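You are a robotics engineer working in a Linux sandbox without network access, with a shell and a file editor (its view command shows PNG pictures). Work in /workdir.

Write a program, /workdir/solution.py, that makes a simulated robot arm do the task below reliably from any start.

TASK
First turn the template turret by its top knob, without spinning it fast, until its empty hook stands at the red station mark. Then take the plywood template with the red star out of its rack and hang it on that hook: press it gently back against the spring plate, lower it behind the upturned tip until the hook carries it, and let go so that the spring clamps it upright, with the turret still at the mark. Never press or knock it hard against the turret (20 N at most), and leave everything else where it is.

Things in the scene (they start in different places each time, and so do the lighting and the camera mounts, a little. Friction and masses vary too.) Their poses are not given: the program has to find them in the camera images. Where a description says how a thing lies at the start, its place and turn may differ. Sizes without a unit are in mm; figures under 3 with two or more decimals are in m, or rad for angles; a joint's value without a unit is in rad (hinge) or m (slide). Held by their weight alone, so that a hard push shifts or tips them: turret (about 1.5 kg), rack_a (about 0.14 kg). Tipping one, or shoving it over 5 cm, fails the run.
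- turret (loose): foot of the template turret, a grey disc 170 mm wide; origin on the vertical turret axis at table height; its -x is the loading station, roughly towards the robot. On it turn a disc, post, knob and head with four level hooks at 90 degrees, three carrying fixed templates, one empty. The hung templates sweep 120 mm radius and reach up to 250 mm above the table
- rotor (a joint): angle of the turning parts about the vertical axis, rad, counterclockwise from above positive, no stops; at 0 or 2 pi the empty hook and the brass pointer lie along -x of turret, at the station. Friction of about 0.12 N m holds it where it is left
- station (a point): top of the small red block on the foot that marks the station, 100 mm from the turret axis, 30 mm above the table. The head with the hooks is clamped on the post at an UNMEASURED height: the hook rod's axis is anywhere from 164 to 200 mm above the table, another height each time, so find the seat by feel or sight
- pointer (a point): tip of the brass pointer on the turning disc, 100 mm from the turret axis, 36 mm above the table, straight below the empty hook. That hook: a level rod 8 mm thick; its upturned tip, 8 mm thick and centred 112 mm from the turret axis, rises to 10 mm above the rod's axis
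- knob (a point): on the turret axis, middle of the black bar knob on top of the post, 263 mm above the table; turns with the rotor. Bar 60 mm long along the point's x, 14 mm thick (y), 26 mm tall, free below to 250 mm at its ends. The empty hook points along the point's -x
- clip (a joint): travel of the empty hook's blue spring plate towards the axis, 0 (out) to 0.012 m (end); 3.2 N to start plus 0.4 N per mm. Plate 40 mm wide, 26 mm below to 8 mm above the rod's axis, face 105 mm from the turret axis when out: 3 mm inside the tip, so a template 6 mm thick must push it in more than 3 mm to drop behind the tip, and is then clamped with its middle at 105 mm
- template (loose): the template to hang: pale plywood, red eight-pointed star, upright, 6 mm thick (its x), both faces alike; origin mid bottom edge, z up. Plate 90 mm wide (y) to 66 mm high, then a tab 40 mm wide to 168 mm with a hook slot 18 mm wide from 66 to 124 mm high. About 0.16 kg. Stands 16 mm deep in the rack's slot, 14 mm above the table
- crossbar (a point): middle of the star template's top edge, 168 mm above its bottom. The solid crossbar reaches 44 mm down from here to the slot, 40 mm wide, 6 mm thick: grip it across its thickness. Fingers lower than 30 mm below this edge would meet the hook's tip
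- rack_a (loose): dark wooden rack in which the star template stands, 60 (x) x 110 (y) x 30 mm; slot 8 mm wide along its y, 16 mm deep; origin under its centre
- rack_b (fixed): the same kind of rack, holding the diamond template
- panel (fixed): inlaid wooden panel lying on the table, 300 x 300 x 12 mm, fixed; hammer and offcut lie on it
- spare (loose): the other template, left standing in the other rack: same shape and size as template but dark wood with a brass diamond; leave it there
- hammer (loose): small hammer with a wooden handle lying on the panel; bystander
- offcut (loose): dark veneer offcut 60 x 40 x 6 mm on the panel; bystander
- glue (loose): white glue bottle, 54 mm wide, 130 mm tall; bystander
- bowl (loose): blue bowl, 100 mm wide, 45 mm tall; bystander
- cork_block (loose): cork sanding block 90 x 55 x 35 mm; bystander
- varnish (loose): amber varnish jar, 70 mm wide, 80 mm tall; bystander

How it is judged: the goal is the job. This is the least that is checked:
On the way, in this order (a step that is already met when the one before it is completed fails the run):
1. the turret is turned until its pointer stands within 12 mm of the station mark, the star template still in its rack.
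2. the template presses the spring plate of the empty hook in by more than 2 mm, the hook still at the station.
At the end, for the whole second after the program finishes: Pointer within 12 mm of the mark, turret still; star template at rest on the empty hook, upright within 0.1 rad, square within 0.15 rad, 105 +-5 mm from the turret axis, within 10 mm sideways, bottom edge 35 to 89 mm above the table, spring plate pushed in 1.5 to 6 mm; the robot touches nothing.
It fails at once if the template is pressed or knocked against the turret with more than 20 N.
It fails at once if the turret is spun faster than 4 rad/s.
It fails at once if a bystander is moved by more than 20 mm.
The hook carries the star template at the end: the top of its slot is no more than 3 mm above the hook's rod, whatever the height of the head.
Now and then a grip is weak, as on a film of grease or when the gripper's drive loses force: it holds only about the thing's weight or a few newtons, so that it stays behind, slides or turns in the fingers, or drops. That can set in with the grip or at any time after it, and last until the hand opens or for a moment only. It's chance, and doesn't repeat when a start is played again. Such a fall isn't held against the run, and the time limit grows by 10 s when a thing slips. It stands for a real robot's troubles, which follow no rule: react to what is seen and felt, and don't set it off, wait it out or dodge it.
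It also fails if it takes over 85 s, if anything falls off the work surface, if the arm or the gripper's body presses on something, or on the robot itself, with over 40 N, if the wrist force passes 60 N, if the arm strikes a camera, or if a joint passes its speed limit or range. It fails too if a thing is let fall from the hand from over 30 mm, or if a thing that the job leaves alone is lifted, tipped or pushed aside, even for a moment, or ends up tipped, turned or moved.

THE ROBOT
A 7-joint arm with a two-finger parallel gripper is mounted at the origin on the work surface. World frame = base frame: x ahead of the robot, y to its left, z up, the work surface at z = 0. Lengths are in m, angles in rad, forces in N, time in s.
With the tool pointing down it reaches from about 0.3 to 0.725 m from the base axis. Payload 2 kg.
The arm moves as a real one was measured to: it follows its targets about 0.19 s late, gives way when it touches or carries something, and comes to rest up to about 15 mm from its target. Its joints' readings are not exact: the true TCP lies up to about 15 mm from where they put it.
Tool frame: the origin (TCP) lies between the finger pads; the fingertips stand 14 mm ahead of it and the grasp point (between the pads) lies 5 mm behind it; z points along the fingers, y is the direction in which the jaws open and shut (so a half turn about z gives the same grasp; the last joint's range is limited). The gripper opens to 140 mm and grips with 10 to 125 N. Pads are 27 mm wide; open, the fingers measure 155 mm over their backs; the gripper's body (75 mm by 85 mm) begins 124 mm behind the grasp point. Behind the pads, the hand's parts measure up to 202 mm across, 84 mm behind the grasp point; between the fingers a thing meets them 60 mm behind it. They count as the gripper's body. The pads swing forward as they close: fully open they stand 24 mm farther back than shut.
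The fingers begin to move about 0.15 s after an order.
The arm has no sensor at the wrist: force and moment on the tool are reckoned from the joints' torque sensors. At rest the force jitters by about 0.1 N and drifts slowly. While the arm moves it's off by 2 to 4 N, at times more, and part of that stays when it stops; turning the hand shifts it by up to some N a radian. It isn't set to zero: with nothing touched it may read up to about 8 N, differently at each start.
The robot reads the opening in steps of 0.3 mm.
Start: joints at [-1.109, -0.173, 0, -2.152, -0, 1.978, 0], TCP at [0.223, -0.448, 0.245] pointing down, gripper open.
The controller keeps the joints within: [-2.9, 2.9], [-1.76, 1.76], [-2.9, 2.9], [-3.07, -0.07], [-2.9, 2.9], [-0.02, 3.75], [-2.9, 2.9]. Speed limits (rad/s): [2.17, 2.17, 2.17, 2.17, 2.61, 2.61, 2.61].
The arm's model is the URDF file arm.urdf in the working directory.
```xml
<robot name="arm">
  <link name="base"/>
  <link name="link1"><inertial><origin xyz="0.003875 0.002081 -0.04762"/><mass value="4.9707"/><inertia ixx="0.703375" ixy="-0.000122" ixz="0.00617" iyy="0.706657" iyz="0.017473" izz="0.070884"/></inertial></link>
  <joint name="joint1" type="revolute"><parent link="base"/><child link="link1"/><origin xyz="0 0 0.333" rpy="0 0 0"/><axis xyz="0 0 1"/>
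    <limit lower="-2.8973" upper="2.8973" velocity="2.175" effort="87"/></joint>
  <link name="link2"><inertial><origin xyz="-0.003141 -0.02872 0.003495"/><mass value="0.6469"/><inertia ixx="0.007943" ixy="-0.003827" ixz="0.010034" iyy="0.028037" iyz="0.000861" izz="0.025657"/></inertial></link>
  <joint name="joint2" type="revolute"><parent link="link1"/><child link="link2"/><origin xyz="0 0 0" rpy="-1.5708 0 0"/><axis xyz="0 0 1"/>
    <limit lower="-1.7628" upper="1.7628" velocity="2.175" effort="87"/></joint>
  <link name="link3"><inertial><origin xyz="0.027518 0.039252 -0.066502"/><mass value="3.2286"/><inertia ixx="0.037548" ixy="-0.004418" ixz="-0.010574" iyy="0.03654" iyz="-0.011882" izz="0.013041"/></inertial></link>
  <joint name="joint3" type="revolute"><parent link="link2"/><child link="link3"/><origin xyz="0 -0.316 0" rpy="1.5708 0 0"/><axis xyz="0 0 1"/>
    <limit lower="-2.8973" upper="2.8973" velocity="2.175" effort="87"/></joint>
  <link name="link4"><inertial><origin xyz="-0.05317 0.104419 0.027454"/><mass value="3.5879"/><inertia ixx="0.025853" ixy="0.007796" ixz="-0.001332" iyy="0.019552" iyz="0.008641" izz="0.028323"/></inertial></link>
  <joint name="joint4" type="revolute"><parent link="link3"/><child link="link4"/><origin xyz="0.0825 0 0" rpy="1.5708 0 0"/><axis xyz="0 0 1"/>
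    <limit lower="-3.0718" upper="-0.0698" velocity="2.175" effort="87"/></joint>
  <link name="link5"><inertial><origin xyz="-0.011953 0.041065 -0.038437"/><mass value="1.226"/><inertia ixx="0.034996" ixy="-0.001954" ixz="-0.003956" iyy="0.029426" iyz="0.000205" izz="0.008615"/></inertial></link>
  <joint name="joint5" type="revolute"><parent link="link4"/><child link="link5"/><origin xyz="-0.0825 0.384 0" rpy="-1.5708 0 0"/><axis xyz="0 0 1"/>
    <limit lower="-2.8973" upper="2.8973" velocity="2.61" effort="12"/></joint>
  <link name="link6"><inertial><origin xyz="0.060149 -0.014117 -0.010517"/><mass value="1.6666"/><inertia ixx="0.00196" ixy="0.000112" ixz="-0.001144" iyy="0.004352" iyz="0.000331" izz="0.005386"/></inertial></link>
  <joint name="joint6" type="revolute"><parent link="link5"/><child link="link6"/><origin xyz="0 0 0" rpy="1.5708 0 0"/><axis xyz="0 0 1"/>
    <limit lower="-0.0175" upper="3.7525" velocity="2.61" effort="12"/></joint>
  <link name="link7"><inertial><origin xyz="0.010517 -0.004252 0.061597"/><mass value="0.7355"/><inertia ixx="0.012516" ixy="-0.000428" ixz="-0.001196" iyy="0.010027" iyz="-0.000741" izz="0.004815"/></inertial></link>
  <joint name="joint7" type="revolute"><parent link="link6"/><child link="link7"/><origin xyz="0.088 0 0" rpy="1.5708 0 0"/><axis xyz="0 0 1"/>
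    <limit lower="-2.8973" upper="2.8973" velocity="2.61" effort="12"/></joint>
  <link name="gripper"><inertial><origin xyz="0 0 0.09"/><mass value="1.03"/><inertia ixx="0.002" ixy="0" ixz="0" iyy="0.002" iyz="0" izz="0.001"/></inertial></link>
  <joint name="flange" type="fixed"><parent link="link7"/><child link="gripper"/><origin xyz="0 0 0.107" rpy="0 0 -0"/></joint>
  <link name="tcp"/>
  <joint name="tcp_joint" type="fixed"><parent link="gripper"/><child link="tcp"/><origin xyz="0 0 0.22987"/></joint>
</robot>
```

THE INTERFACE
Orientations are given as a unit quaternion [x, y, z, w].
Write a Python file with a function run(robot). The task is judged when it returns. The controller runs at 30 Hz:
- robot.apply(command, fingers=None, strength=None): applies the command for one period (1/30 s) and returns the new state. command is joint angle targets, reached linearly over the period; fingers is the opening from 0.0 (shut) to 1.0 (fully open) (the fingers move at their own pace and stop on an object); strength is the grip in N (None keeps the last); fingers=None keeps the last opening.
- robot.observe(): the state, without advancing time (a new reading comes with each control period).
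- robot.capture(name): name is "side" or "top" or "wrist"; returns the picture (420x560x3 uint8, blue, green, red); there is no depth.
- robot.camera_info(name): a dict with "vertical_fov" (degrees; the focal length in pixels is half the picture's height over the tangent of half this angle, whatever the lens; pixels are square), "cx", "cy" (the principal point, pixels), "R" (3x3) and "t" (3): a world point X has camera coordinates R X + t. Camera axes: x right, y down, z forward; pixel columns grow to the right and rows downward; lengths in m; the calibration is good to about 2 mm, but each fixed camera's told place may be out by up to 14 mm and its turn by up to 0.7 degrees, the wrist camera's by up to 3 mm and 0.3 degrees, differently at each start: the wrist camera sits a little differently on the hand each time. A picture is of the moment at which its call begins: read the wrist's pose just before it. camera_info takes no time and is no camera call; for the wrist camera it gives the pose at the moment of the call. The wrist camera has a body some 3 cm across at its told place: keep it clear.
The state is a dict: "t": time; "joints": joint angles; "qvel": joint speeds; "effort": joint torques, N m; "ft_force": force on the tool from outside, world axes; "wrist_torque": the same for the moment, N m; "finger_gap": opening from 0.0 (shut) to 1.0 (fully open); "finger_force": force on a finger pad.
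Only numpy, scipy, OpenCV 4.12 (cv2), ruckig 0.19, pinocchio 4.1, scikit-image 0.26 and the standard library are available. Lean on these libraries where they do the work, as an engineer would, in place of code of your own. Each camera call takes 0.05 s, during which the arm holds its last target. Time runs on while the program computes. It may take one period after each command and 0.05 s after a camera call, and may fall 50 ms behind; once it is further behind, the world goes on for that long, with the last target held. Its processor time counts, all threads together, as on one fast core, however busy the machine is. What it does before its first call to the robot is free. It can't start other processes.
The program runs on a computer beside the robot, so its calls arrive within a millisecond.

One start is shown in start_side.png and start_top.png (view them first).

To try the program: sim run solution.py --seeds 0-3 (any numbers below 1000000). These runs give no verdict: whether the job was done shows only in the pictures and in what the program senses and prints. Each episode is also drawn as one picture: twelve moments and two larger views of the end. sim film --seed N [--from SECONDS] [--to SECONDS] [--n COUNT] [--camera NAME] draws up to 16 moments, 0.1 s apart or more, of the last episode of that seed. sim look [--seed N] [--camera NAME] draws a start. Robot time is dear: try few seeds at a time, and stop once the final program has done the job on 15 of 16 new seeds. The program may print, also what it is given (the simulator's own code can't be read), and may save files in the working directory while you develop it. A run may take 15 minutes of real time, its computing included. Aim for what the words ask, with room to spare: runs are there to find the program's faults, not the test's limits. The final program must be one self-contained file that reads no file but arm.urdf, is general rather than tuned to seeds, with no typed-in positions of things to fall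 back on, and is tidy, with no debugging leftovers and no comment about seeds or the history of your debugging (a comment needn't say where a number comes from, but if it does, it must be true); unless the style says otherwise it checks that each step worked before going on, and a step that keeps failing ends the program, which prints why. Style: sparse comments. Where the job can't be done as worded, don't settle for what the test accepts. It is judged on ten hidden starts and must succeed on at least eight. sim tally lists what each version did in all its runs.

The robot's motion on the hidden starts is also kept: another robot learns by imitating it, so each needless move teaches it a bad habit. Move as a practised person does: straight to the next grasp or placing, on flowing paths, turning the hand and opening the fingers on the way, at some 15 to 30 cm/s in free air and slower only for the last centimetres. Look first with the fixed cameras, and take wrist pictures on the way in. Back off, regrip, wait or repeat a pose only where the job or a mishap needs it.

View /workdir/start_side.png

View /workdir/start_top.png

```bash
cd /workdir; ls -la; sim --help; sim run --help; sim look --help; sim film --help; nproc; python -V
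```

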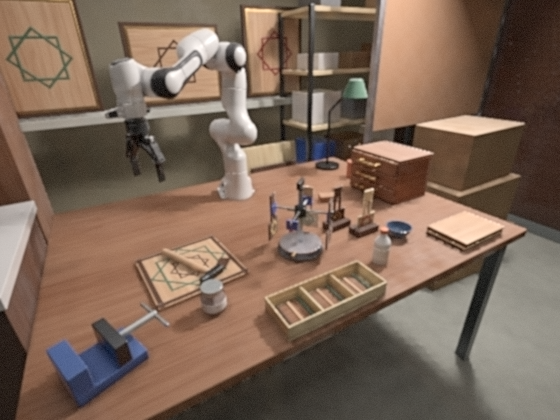

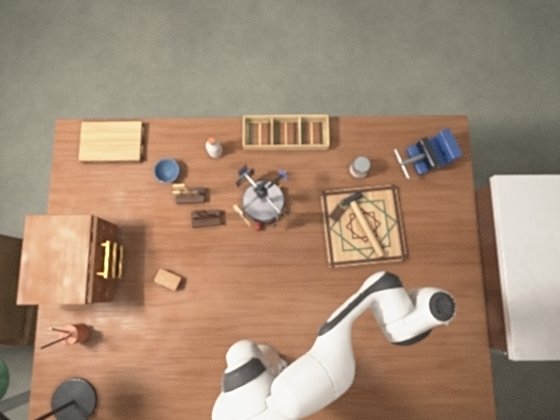

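```text
total 680
drwxr-xr-x  3 agent agent   4096 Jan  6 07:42 .
drwxr-xr-x 23 root  root    4096 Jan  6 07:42 ..
-rw-r--r--  1 agent agent   3564 Jan  1  1970 arm.urdf
drwxr-xr-x  2 agent agent   4096 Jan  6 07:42 pics
-rw-r--r--  1 agent agent 349059 Jan  1  1970 start_side.png
-rw-r--r--  1 agent agent 323936 Jan  1  1970 start_top.png
usage: sim [-h] {run,look,film,tally} ...

positional arguments:
  {run,look,film,tally}

options:
  -h, --help            show this help message and exit
usage: sim run [-h] [--seeds SEEDS] [--film] program

positional arguments:
  program

options:
  -h, --help     show this help message and exit
  --seeds SEEDS
  --film
usage: sim look [-h] [--seed SEED] [--camera CAMERA]

options:
  -h, --help       show this help message and exit
  --seed SEED
  --camera CAMERA
usage: sim film [-h] [--seed SEED] [--from START] [--to STOP] [--n N]
                [--camera CAMERA]

options:
  -h, --help       show this help message and exit
  --seed SEED
  --from START
  --to STOP
  --n N
  --camera CAMERA
4
Python 3.13.15
```

```bash
cd /workdir; cat arm.urdf | head -5; for s in 0 1 2; do sim look --seed $s; done; sim look --seed 0 --camera wrist; ls -la pics; python -c "import matplotlib; print(matplotlib.__version__)"; python -c "import mujoco"
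```

```text
<robot name="arm">
  <link name="base"/>
  <link name="link1"><inertial><origin xyz="0.003875 0.002081 -0.04762"/><mass value="4.9707"/><inertia ixx="0.703375" ixy="-0.000122" ixz="0.00617" iyy="0.706657" iyz="0.017473" izz="0.070884"/></inertial></link>
  <joint name="joint1" type="revolute"><parent link="base"/><child link="link1"/><origin xyz="0 0 0.333" rpy="0 0 0"/><axis xyz="0 0 1"/>
    <limit lower="-2.8973" upper="2.8973" velocity="2.175" effort="87"/></joint>
picture: /workdir/pics/look_1.png
picture: /workdir/pics/look_2.png
picture: /workdir/pics/look_3.png
picture: /workdir/pics/look_4.png
total 1348
drwxr-xr-x 2 agent agent   4096 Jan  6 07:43 .
drwxr-xr-x 3 agent agent   4096 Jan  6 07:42 ..
-rw-r--r-- 1 agent agent 344717 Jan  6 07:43 look_1.png
-rw-r--r-- 1 agent agent 336923 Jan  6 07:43 look_2.png
-rw-r--r-- 1 agent agent 343766 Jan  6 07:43 look_3.png
-rw-r--r-- 1 agent agent 337345 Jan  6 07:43 look_4.png
Traceback (most recent call last):
  File "<string>", line 1, in <module>
    import matplotlib; print(matplotlib.__version__)
    ^^^^^^^^^^^^^^^^^
ModuleNotFoundError: No module named 'matplotlib'
```

```bash
cd /workdir; mkdir -p dev; for s in 0 1 2 3 4 5; do sim look --seed $s --camera top; done; python -c "
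import cv2,numpy as np
ims=[cv2.imread(f'pics/look_{i}.png') for i in range(5,11)]
print(ims[0].shape)
cv2.imwrite('dev/a.png',np.vstack([np.hstack(ims[:3]),np.hstack(ims[3:])]))
ims=[cv2.imread(f'pics/look_{i}.png') for i in range(1,5)]
cv2.imwrite('dev/b.png',np.vstack([np.hstack(ims[:2]),np.hstack(ims[2:])]))
"
```

View /workdir/dev/a.png

View /workdir/dev/b.png

```text
picture: /workdir/pics/look_5.png
picture: /workdir/pics/look_6.png
picture: /workdir/pics/look_7.png
picture: /workdir/pics/look_8.png
picture: /workdir/pics/look_9.png
picture: /workdir/pics/look_10.png
(420, 560, 3)
```

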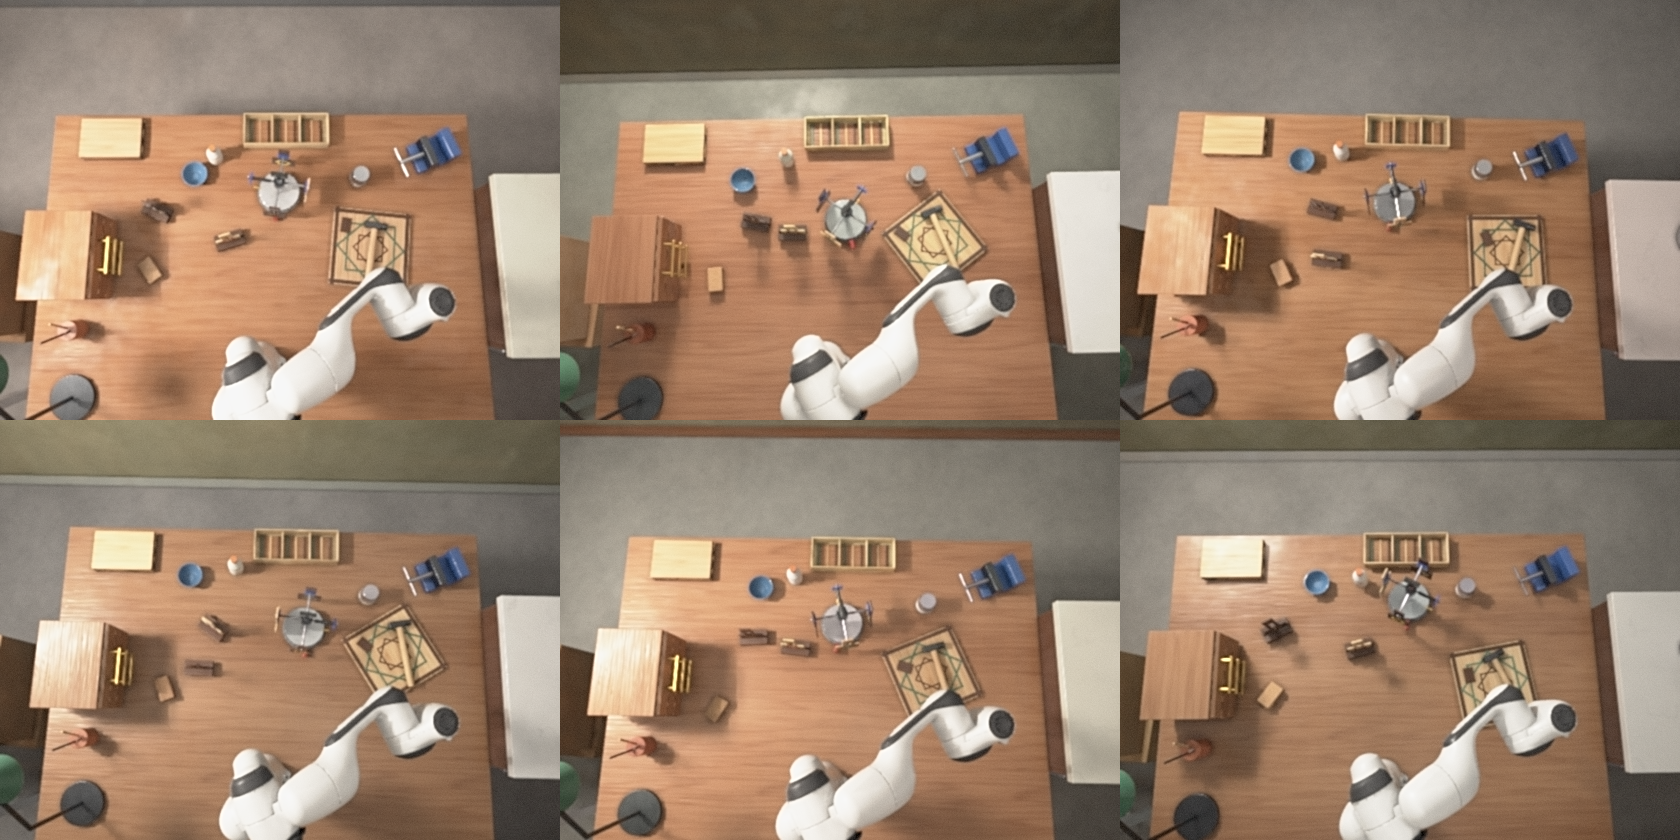

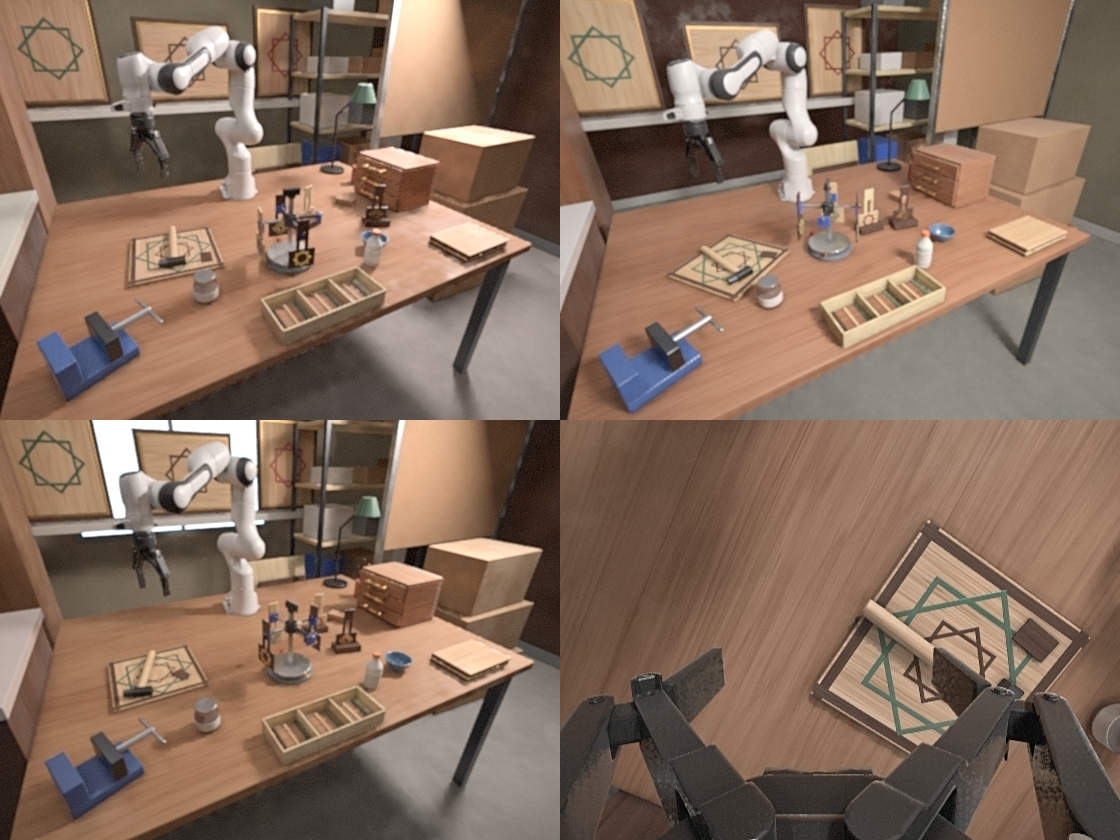

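```bash
cd /workdir; cat > dev/probe0.py <<'E'
import pickle, numpy as np, os, time
def run(robot):
    s=robot.observe(); print(s)
    d={}
    for n in ('top','side','wrist'):
        i=robot.camera_info(n); print(n,i)
        d[n]=(i,robot.capture(n))
    d['s']=s
    d['top2']=[robot.capture('top') for _ in range(2)]
    pickle.dump(d,open('dev/p0_%d.pkl'%int(time.time()*1000),'wb'))
    print(os.getcwd(), [a for a in dir(robot) if not a.startswith('_')])
E
sim run dev/probe0.py --seeds 0-1; ls dev
```

```text
seed 0: ran (1.55 s)
  peaks (forces smoothed over 0.04 s; joint_speed as a share of its limit): {'wrist_N': 0.06, 'joint_speed': 0.0}
  printed:
    {'t': 0.0, 'joints': array([-1.10900242e+00, -1.73593149e-01,  2.48151980e-05, -2.15115757e+00,
           -1.53378113e-07,  1.97847999e+00,  3.96118376e-06]), 'qvel': array([-0.00163106, -0.00057189, -0.0013993 , -0.00034884,  0.00055965,
            0.00267774,  0.00068432]), 'effort': array([ -1.53598553, -26.84800899,  -1.69227709,  25.48479302,
             0.17542823,   2.99629146,   0.08532613]), 'ft_force': array([ 2.23996448,  1.93447352, -3.08901181]), 'wrist_torque': array([ 0.28587385, -0.23729126,  0.05802249]), 'finger_force': 0.0, 'finger_gap': 0.9994285714285712}
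    top {'vertical_fov': 52.06650815709075, 'cx': 278.28904746627927, 'cy': 210.68725694107624, 'R': array([[-1.29812252e-02, -9.99915739e-01,  5.11361730e-05],
           [-9.82308727e-01,  1.27430905e-02, -1.86834628e-01],
           [ 1.86818233e-01, -2.47557389e-03, -9.82391378e-01]]), 't': array([-0.06106196,  0.56596911,  1.59817568])}
    side {'vertical_fov': 67.43911633392646, 'cx': 277.79539944199786, 'cy': 211.2812313764957, 'R': array([[ 0.4648425 ,  0.88528771,  0.01367901],
           [ 0.37924241, -0.18512257, -0.90658967],
           [-0.8000604 ,  0.42660907, -0.42179148]]), 't': array([-0.1944811 , -0.07816172,  1.6636198 ])}
    wrist {'vertical_fov': 68.34170840172526, 'cx': 276.45946784209684, 'cy': 205.84524624874922, 'R': array([[ 8.95568776e-01,  4.44922684e-01, -6.10064076e-04],
           [ 4.35929843e-01, -8.77191470e-01,  2.01246855e-01],
           [ 8.90041479e-02, -1.80496345e-01, -9.79540367e-01]]), 't': array([-0.00651094, -0.51597741,  0.35870832])}
    /workdir ['Unreachable', 'apply', 'camera_info', 'capture', 'observe']
seed 1: ran (1.55 s)
  peaks (forces smoothed over 0.04 s; joint_speed as a share of its limit): {'wrist_N': 0.06, 'joint_speed': 0.0}
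  printed:
    {'t': 0.0, 'joints': array([-1.10899983e+00, -1.73590773e-01,  2.11993145e-05, -2.15116015e+00,
            5.79054698e-07,  1.97848685e+00, -1.16366552e-06]), 'qvel': array([-1.39626003e-03,  2.44250997e-05,  1.66416150e-03,  1.04023852e-03,
            7.61210219e-04,  1.45893316e-03,  1.14434361e-03]), 'effort': array([  1.00096921, -26.04763175,   0.87366335,  23.61821906,
             0.79909529,   2.24694108,  -0.06071779]), 'ft_force': array([-0.3669005 , -3.53449397, -0.84214956]), 'wrist_torque': array([-0.0261811 ,  0.01713152, -0.0832023 ]), 'finger_force': 0.0, 'finger_gap': 0.9994285714285712}
    top {'vertical_fov': 52.06650815709075, 'cx': 278.28904746627927, 'cy': 210.68725694107624, 'R': array([[-0.01953918, -0.99974751, -0.01109667],
           [-0.98095057,  0.02131495, -0.19308459],
           [ 0.19327236,  0.00711257, -0.98111936]]), 't': array([-0.02747031,  0.55231724,  1.61463339])}
    side {'vertical_fov': 67.43911633392646, 'cx': 277.79539944199786, 'cy': 211.2812313764957, 'R': array([[ 0.48327314,  0.87505491, -0.02694404],
           [ 0.37193528, -0.23307806, -0.89852032],
           [-0.79253468,  0.4242093 , -0.43810416]]), 't': array([-0.21243361, -0.08209967,  1.66255477])}
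    wrist {'vertical_fov': 68.34170840172526, 'cx': 276.45946784209684, 'cy': 205.84524624874922, 'R': array([[ 8.95568776e-01,  4.44922684e-01, -6.10064076e-04],
           [ 4.35929843e-01, -8.77191470e-01,  2.01246855e-01],
           [ 8.90041479e-02, -1.80496345e-01, -9.79540367e-01]]), 't': array([-0.00651038, -0.51597752,  0.35870898])}
    /workdir ['Unreachable', 'apply', 'camera_info', 'capture', 'observe']
2 run
a.png
b.png
p0_1799221477928.pkl
p0_1799221478360.pkl
probe0.py
```

```bash
cd /workdir; cat > dev/k.py <<'E'
import pinocchio as pin, numpy as np, pickle, glob, cv2
np.set_printoptions(precision=4,suppress=True)
m=pin.buildModelFromUrdf('arm.urdf'); d=m.createData(); f=m.getFrameId('tcp')
D=[pickle.load(open(p,'rb')) for p in sorted(glob.glob('dev/p0_*'))]
pin.framesForwardKinematics(m,d,D[0]['s']['joints']); T=d.oMf[f]; print(T)
i=D[0]['wrist'][0]; C=-i['R'].T@i['t']; print(C, T.rotation.T@(C-T.translation)); print(T.rotation.T@i['R'].T)
for n in ('top','side'):
    i=D[0][n][0]; print(-i['R'].T@i['t'])
rows=[]
for x in D:
    rows.append(np.hstack([cv2.resize(x['top'][1][130:290,130:330],None,fx=4,fy=4,interpolation=cv2.INTER_CUBIC),cv2.resize(x['side'][1][140:300,220:420],None,fx=4,fy=4,interpolation=cv2.INTER_CUBIC)]))
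cv2.imwrite('dev/a.png',np.vstack(rows))
E
python dev/k.py
```

View /workdir/dev/a.png

```text
  R =
    0.445574    -0.895245  0.000410473
   -0.895245    -0.445574 -0.000818408
 0.000915572 -2.81261e-06           -1
  p =  0.222924 -0.447885  0.245552

[ 0.1988 -0.385   0.4552] [-0.0669 -0.0065 -0.2097]
[[ 0.0007  0.9797  0.2003]
 [-1.      0.0006  0.0007]
 [ 0.0006 -0.2003  0.9797]]
[ 0.2566 -0.0643  1.6758]
[ 1.451  -0.552   0.6335]
```

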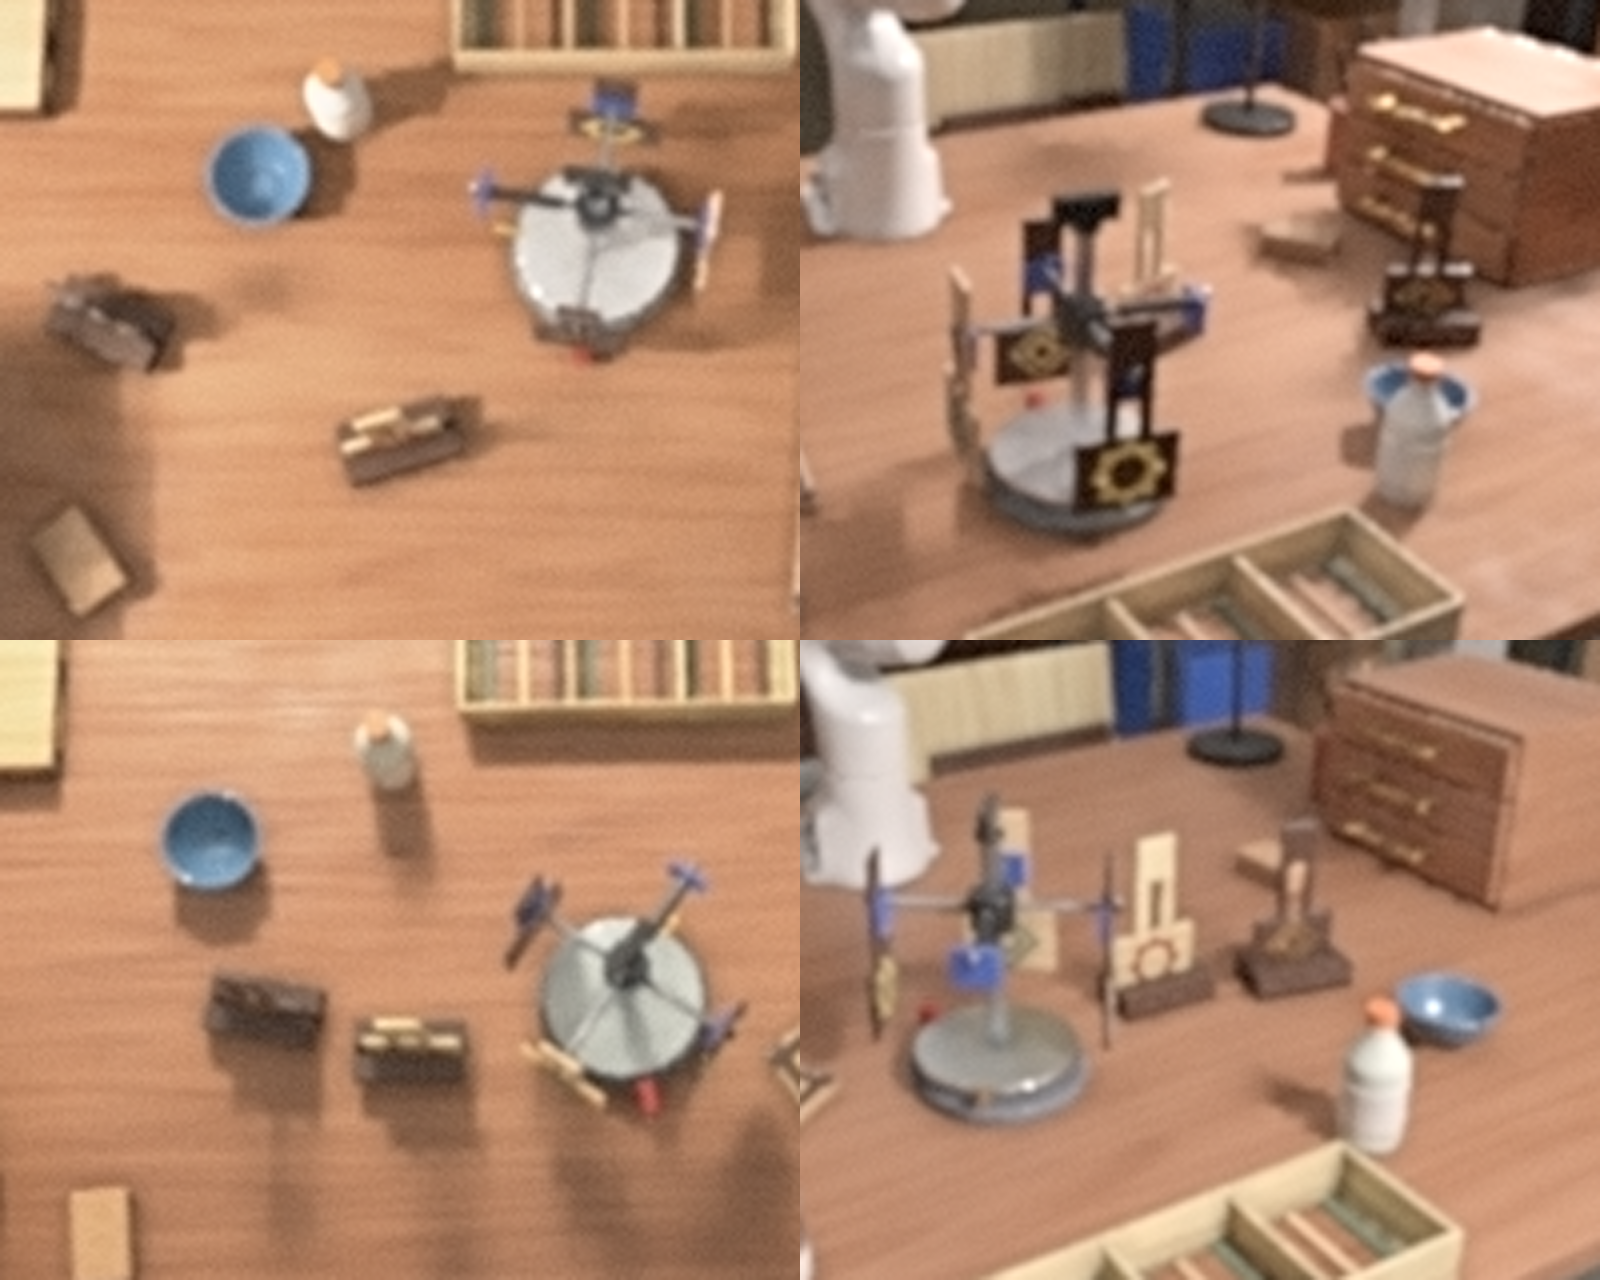

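```bash
cd /workdir; cat > dev/bp.py <<'E'
import pickle,glob,numpy as np
D=[pickle.load(open(p,'rb')) for p in sorted(glob.glob('dev/p0_*'))]
def bp(i,u,v,z):
    f=210/np.tan(np.radians(i['vertical_fov']/2)); C=-i['R'].T@i['t']; r=i['R'].T@np.array([(u-i['cx'])/f,(v-i['cy'])/f,1]); return (C+r*(z-C[2])/r[2]).round(3)
for x,pts in zip(D,[[(597,248,.03),(580,355,.03),(385,415,.182),(485,192,.19)],[(623,997-640,.03),(648,1095-640,.03),(397,1025-640,.182),(688,878-640,.19)]]):
    print([bp(x['top'][0],130+u/4-.4,130+v/4-.4,z) for u,v,z in pts])
E
python dev/bp.py
cat > dev/probe1.py <<'E'
import pickle, numpy as np, time, pinocchio as pin
m=pin.buildModelFromUrdf('arm.urdf'); d=m.createData(); F=m.getFrameId('tcp')
def fk(q):
    pin.framesForwardKinematics(m,d,q); return d.oMf[F].copy()
def Rd(y):
    c,s=np.cos(y),np.sin(y); return np.array([[c,s,0],[s,-c,0],[0,0,-1.]])
def ik(p,q):
    q=q.copy()
    for _ in range(4):
        T=fk(q); e=np.r_[p[:3]-T.translation,pin.log3(Rd(p[3])@T.rotation.T)]
        J=pin.computeFrameJacobian(m,d,q,F,pin.LOCAL_WORLD_ALIGNED)
        J=np.vstack([J,[0,0,1,0,0,0,0]]); q+=np.linalg.solve(J,np.r_[e,-q[2]])
    return q
def run(robot):
    s=robot.observe(); log=[]; pics=[]
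    def snap(n,tag):
        st=robot.observe(); i=robot.camera_info(n); pics.append(dict(n=n,tag=tag,s=st,i=i,im=robot.capture(n)))
    snap('top','0');snap('side','0');snap('wrist','0')
    q=s['joints'].copy(); T=fk(q); p=np.r_[T.translation,np.arctan2(T.rotation[1,0],T.rotation[0,0])]
    def go(t,dur,hold,f=None,tag='',mid=False):
        nonlocal p,q
        t=np.array(t); n=int(dur*30)
        for k in range(1,n+int(hold*30)+1):
            u=min(1,k/n); r=p+(t-p)*(10*u**3-15*u**4+6*u**5); q=ik(r,q)
            st=robot.apply(q,f,20); log.append((r,q,st))
            if mid and k in (int(n*.6),int(n*.8)): snap('wrist',tag+'m')
        p=t; snap('wrist',tag)
    X,Y=0.6,-0.03
    go([0.35,-0.25,0.38,-0.6],1.3,0.3,tag='a')
    go([X,Y,0.40,0],1.5,1.0,tag='b',mid=True)
    go([X,Y,0.33,0],0.8,0.7,0.4,tag='c')
    go([X,Y,0.33,1.57],1.5,0.7,tag='d')
    go([X-0.01,Y,0.33,1.57],1.0,0.5,0.0,tag='e')
    go([X-0.15,Y,0.33,1.57],1.0,0.5,0.04,tag='f')
    go([0.40,0.14,0.33,1.57],1.2,0.5,0.3,tag='g')
    go([0.42,0.15,0.24,1.57],1.0,0.5,0.3,tag='h')
    go([0.42,0.15,0.22,1.57],2.0,0.5,0.2,tag='i')
    go([0.40,0.15,0.22,1.57],2.0,0.5,0.1,tag='j')
    snap('top','1');snap('side','1')
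    pickle.dump((log,pics),open('dev/p1_%d.pkl'%int(time.time()*1000),'wb'))
E
```

```text
[array([ 0.646, -0.072,  0.03 ]), array([ 0.539, -0.054,  0.03 ]), array([0.462, 0.117, 0.182]), array([0.661, 0.028, 0.19 ])]
[array([ 0.523, -0.066,  0.03 ]), array([ 0.426, -0.088,  0.03 ]), array([0.475, 0.137, 0.182]), array([ 0.602, -0.125,  0.19 ])]
```

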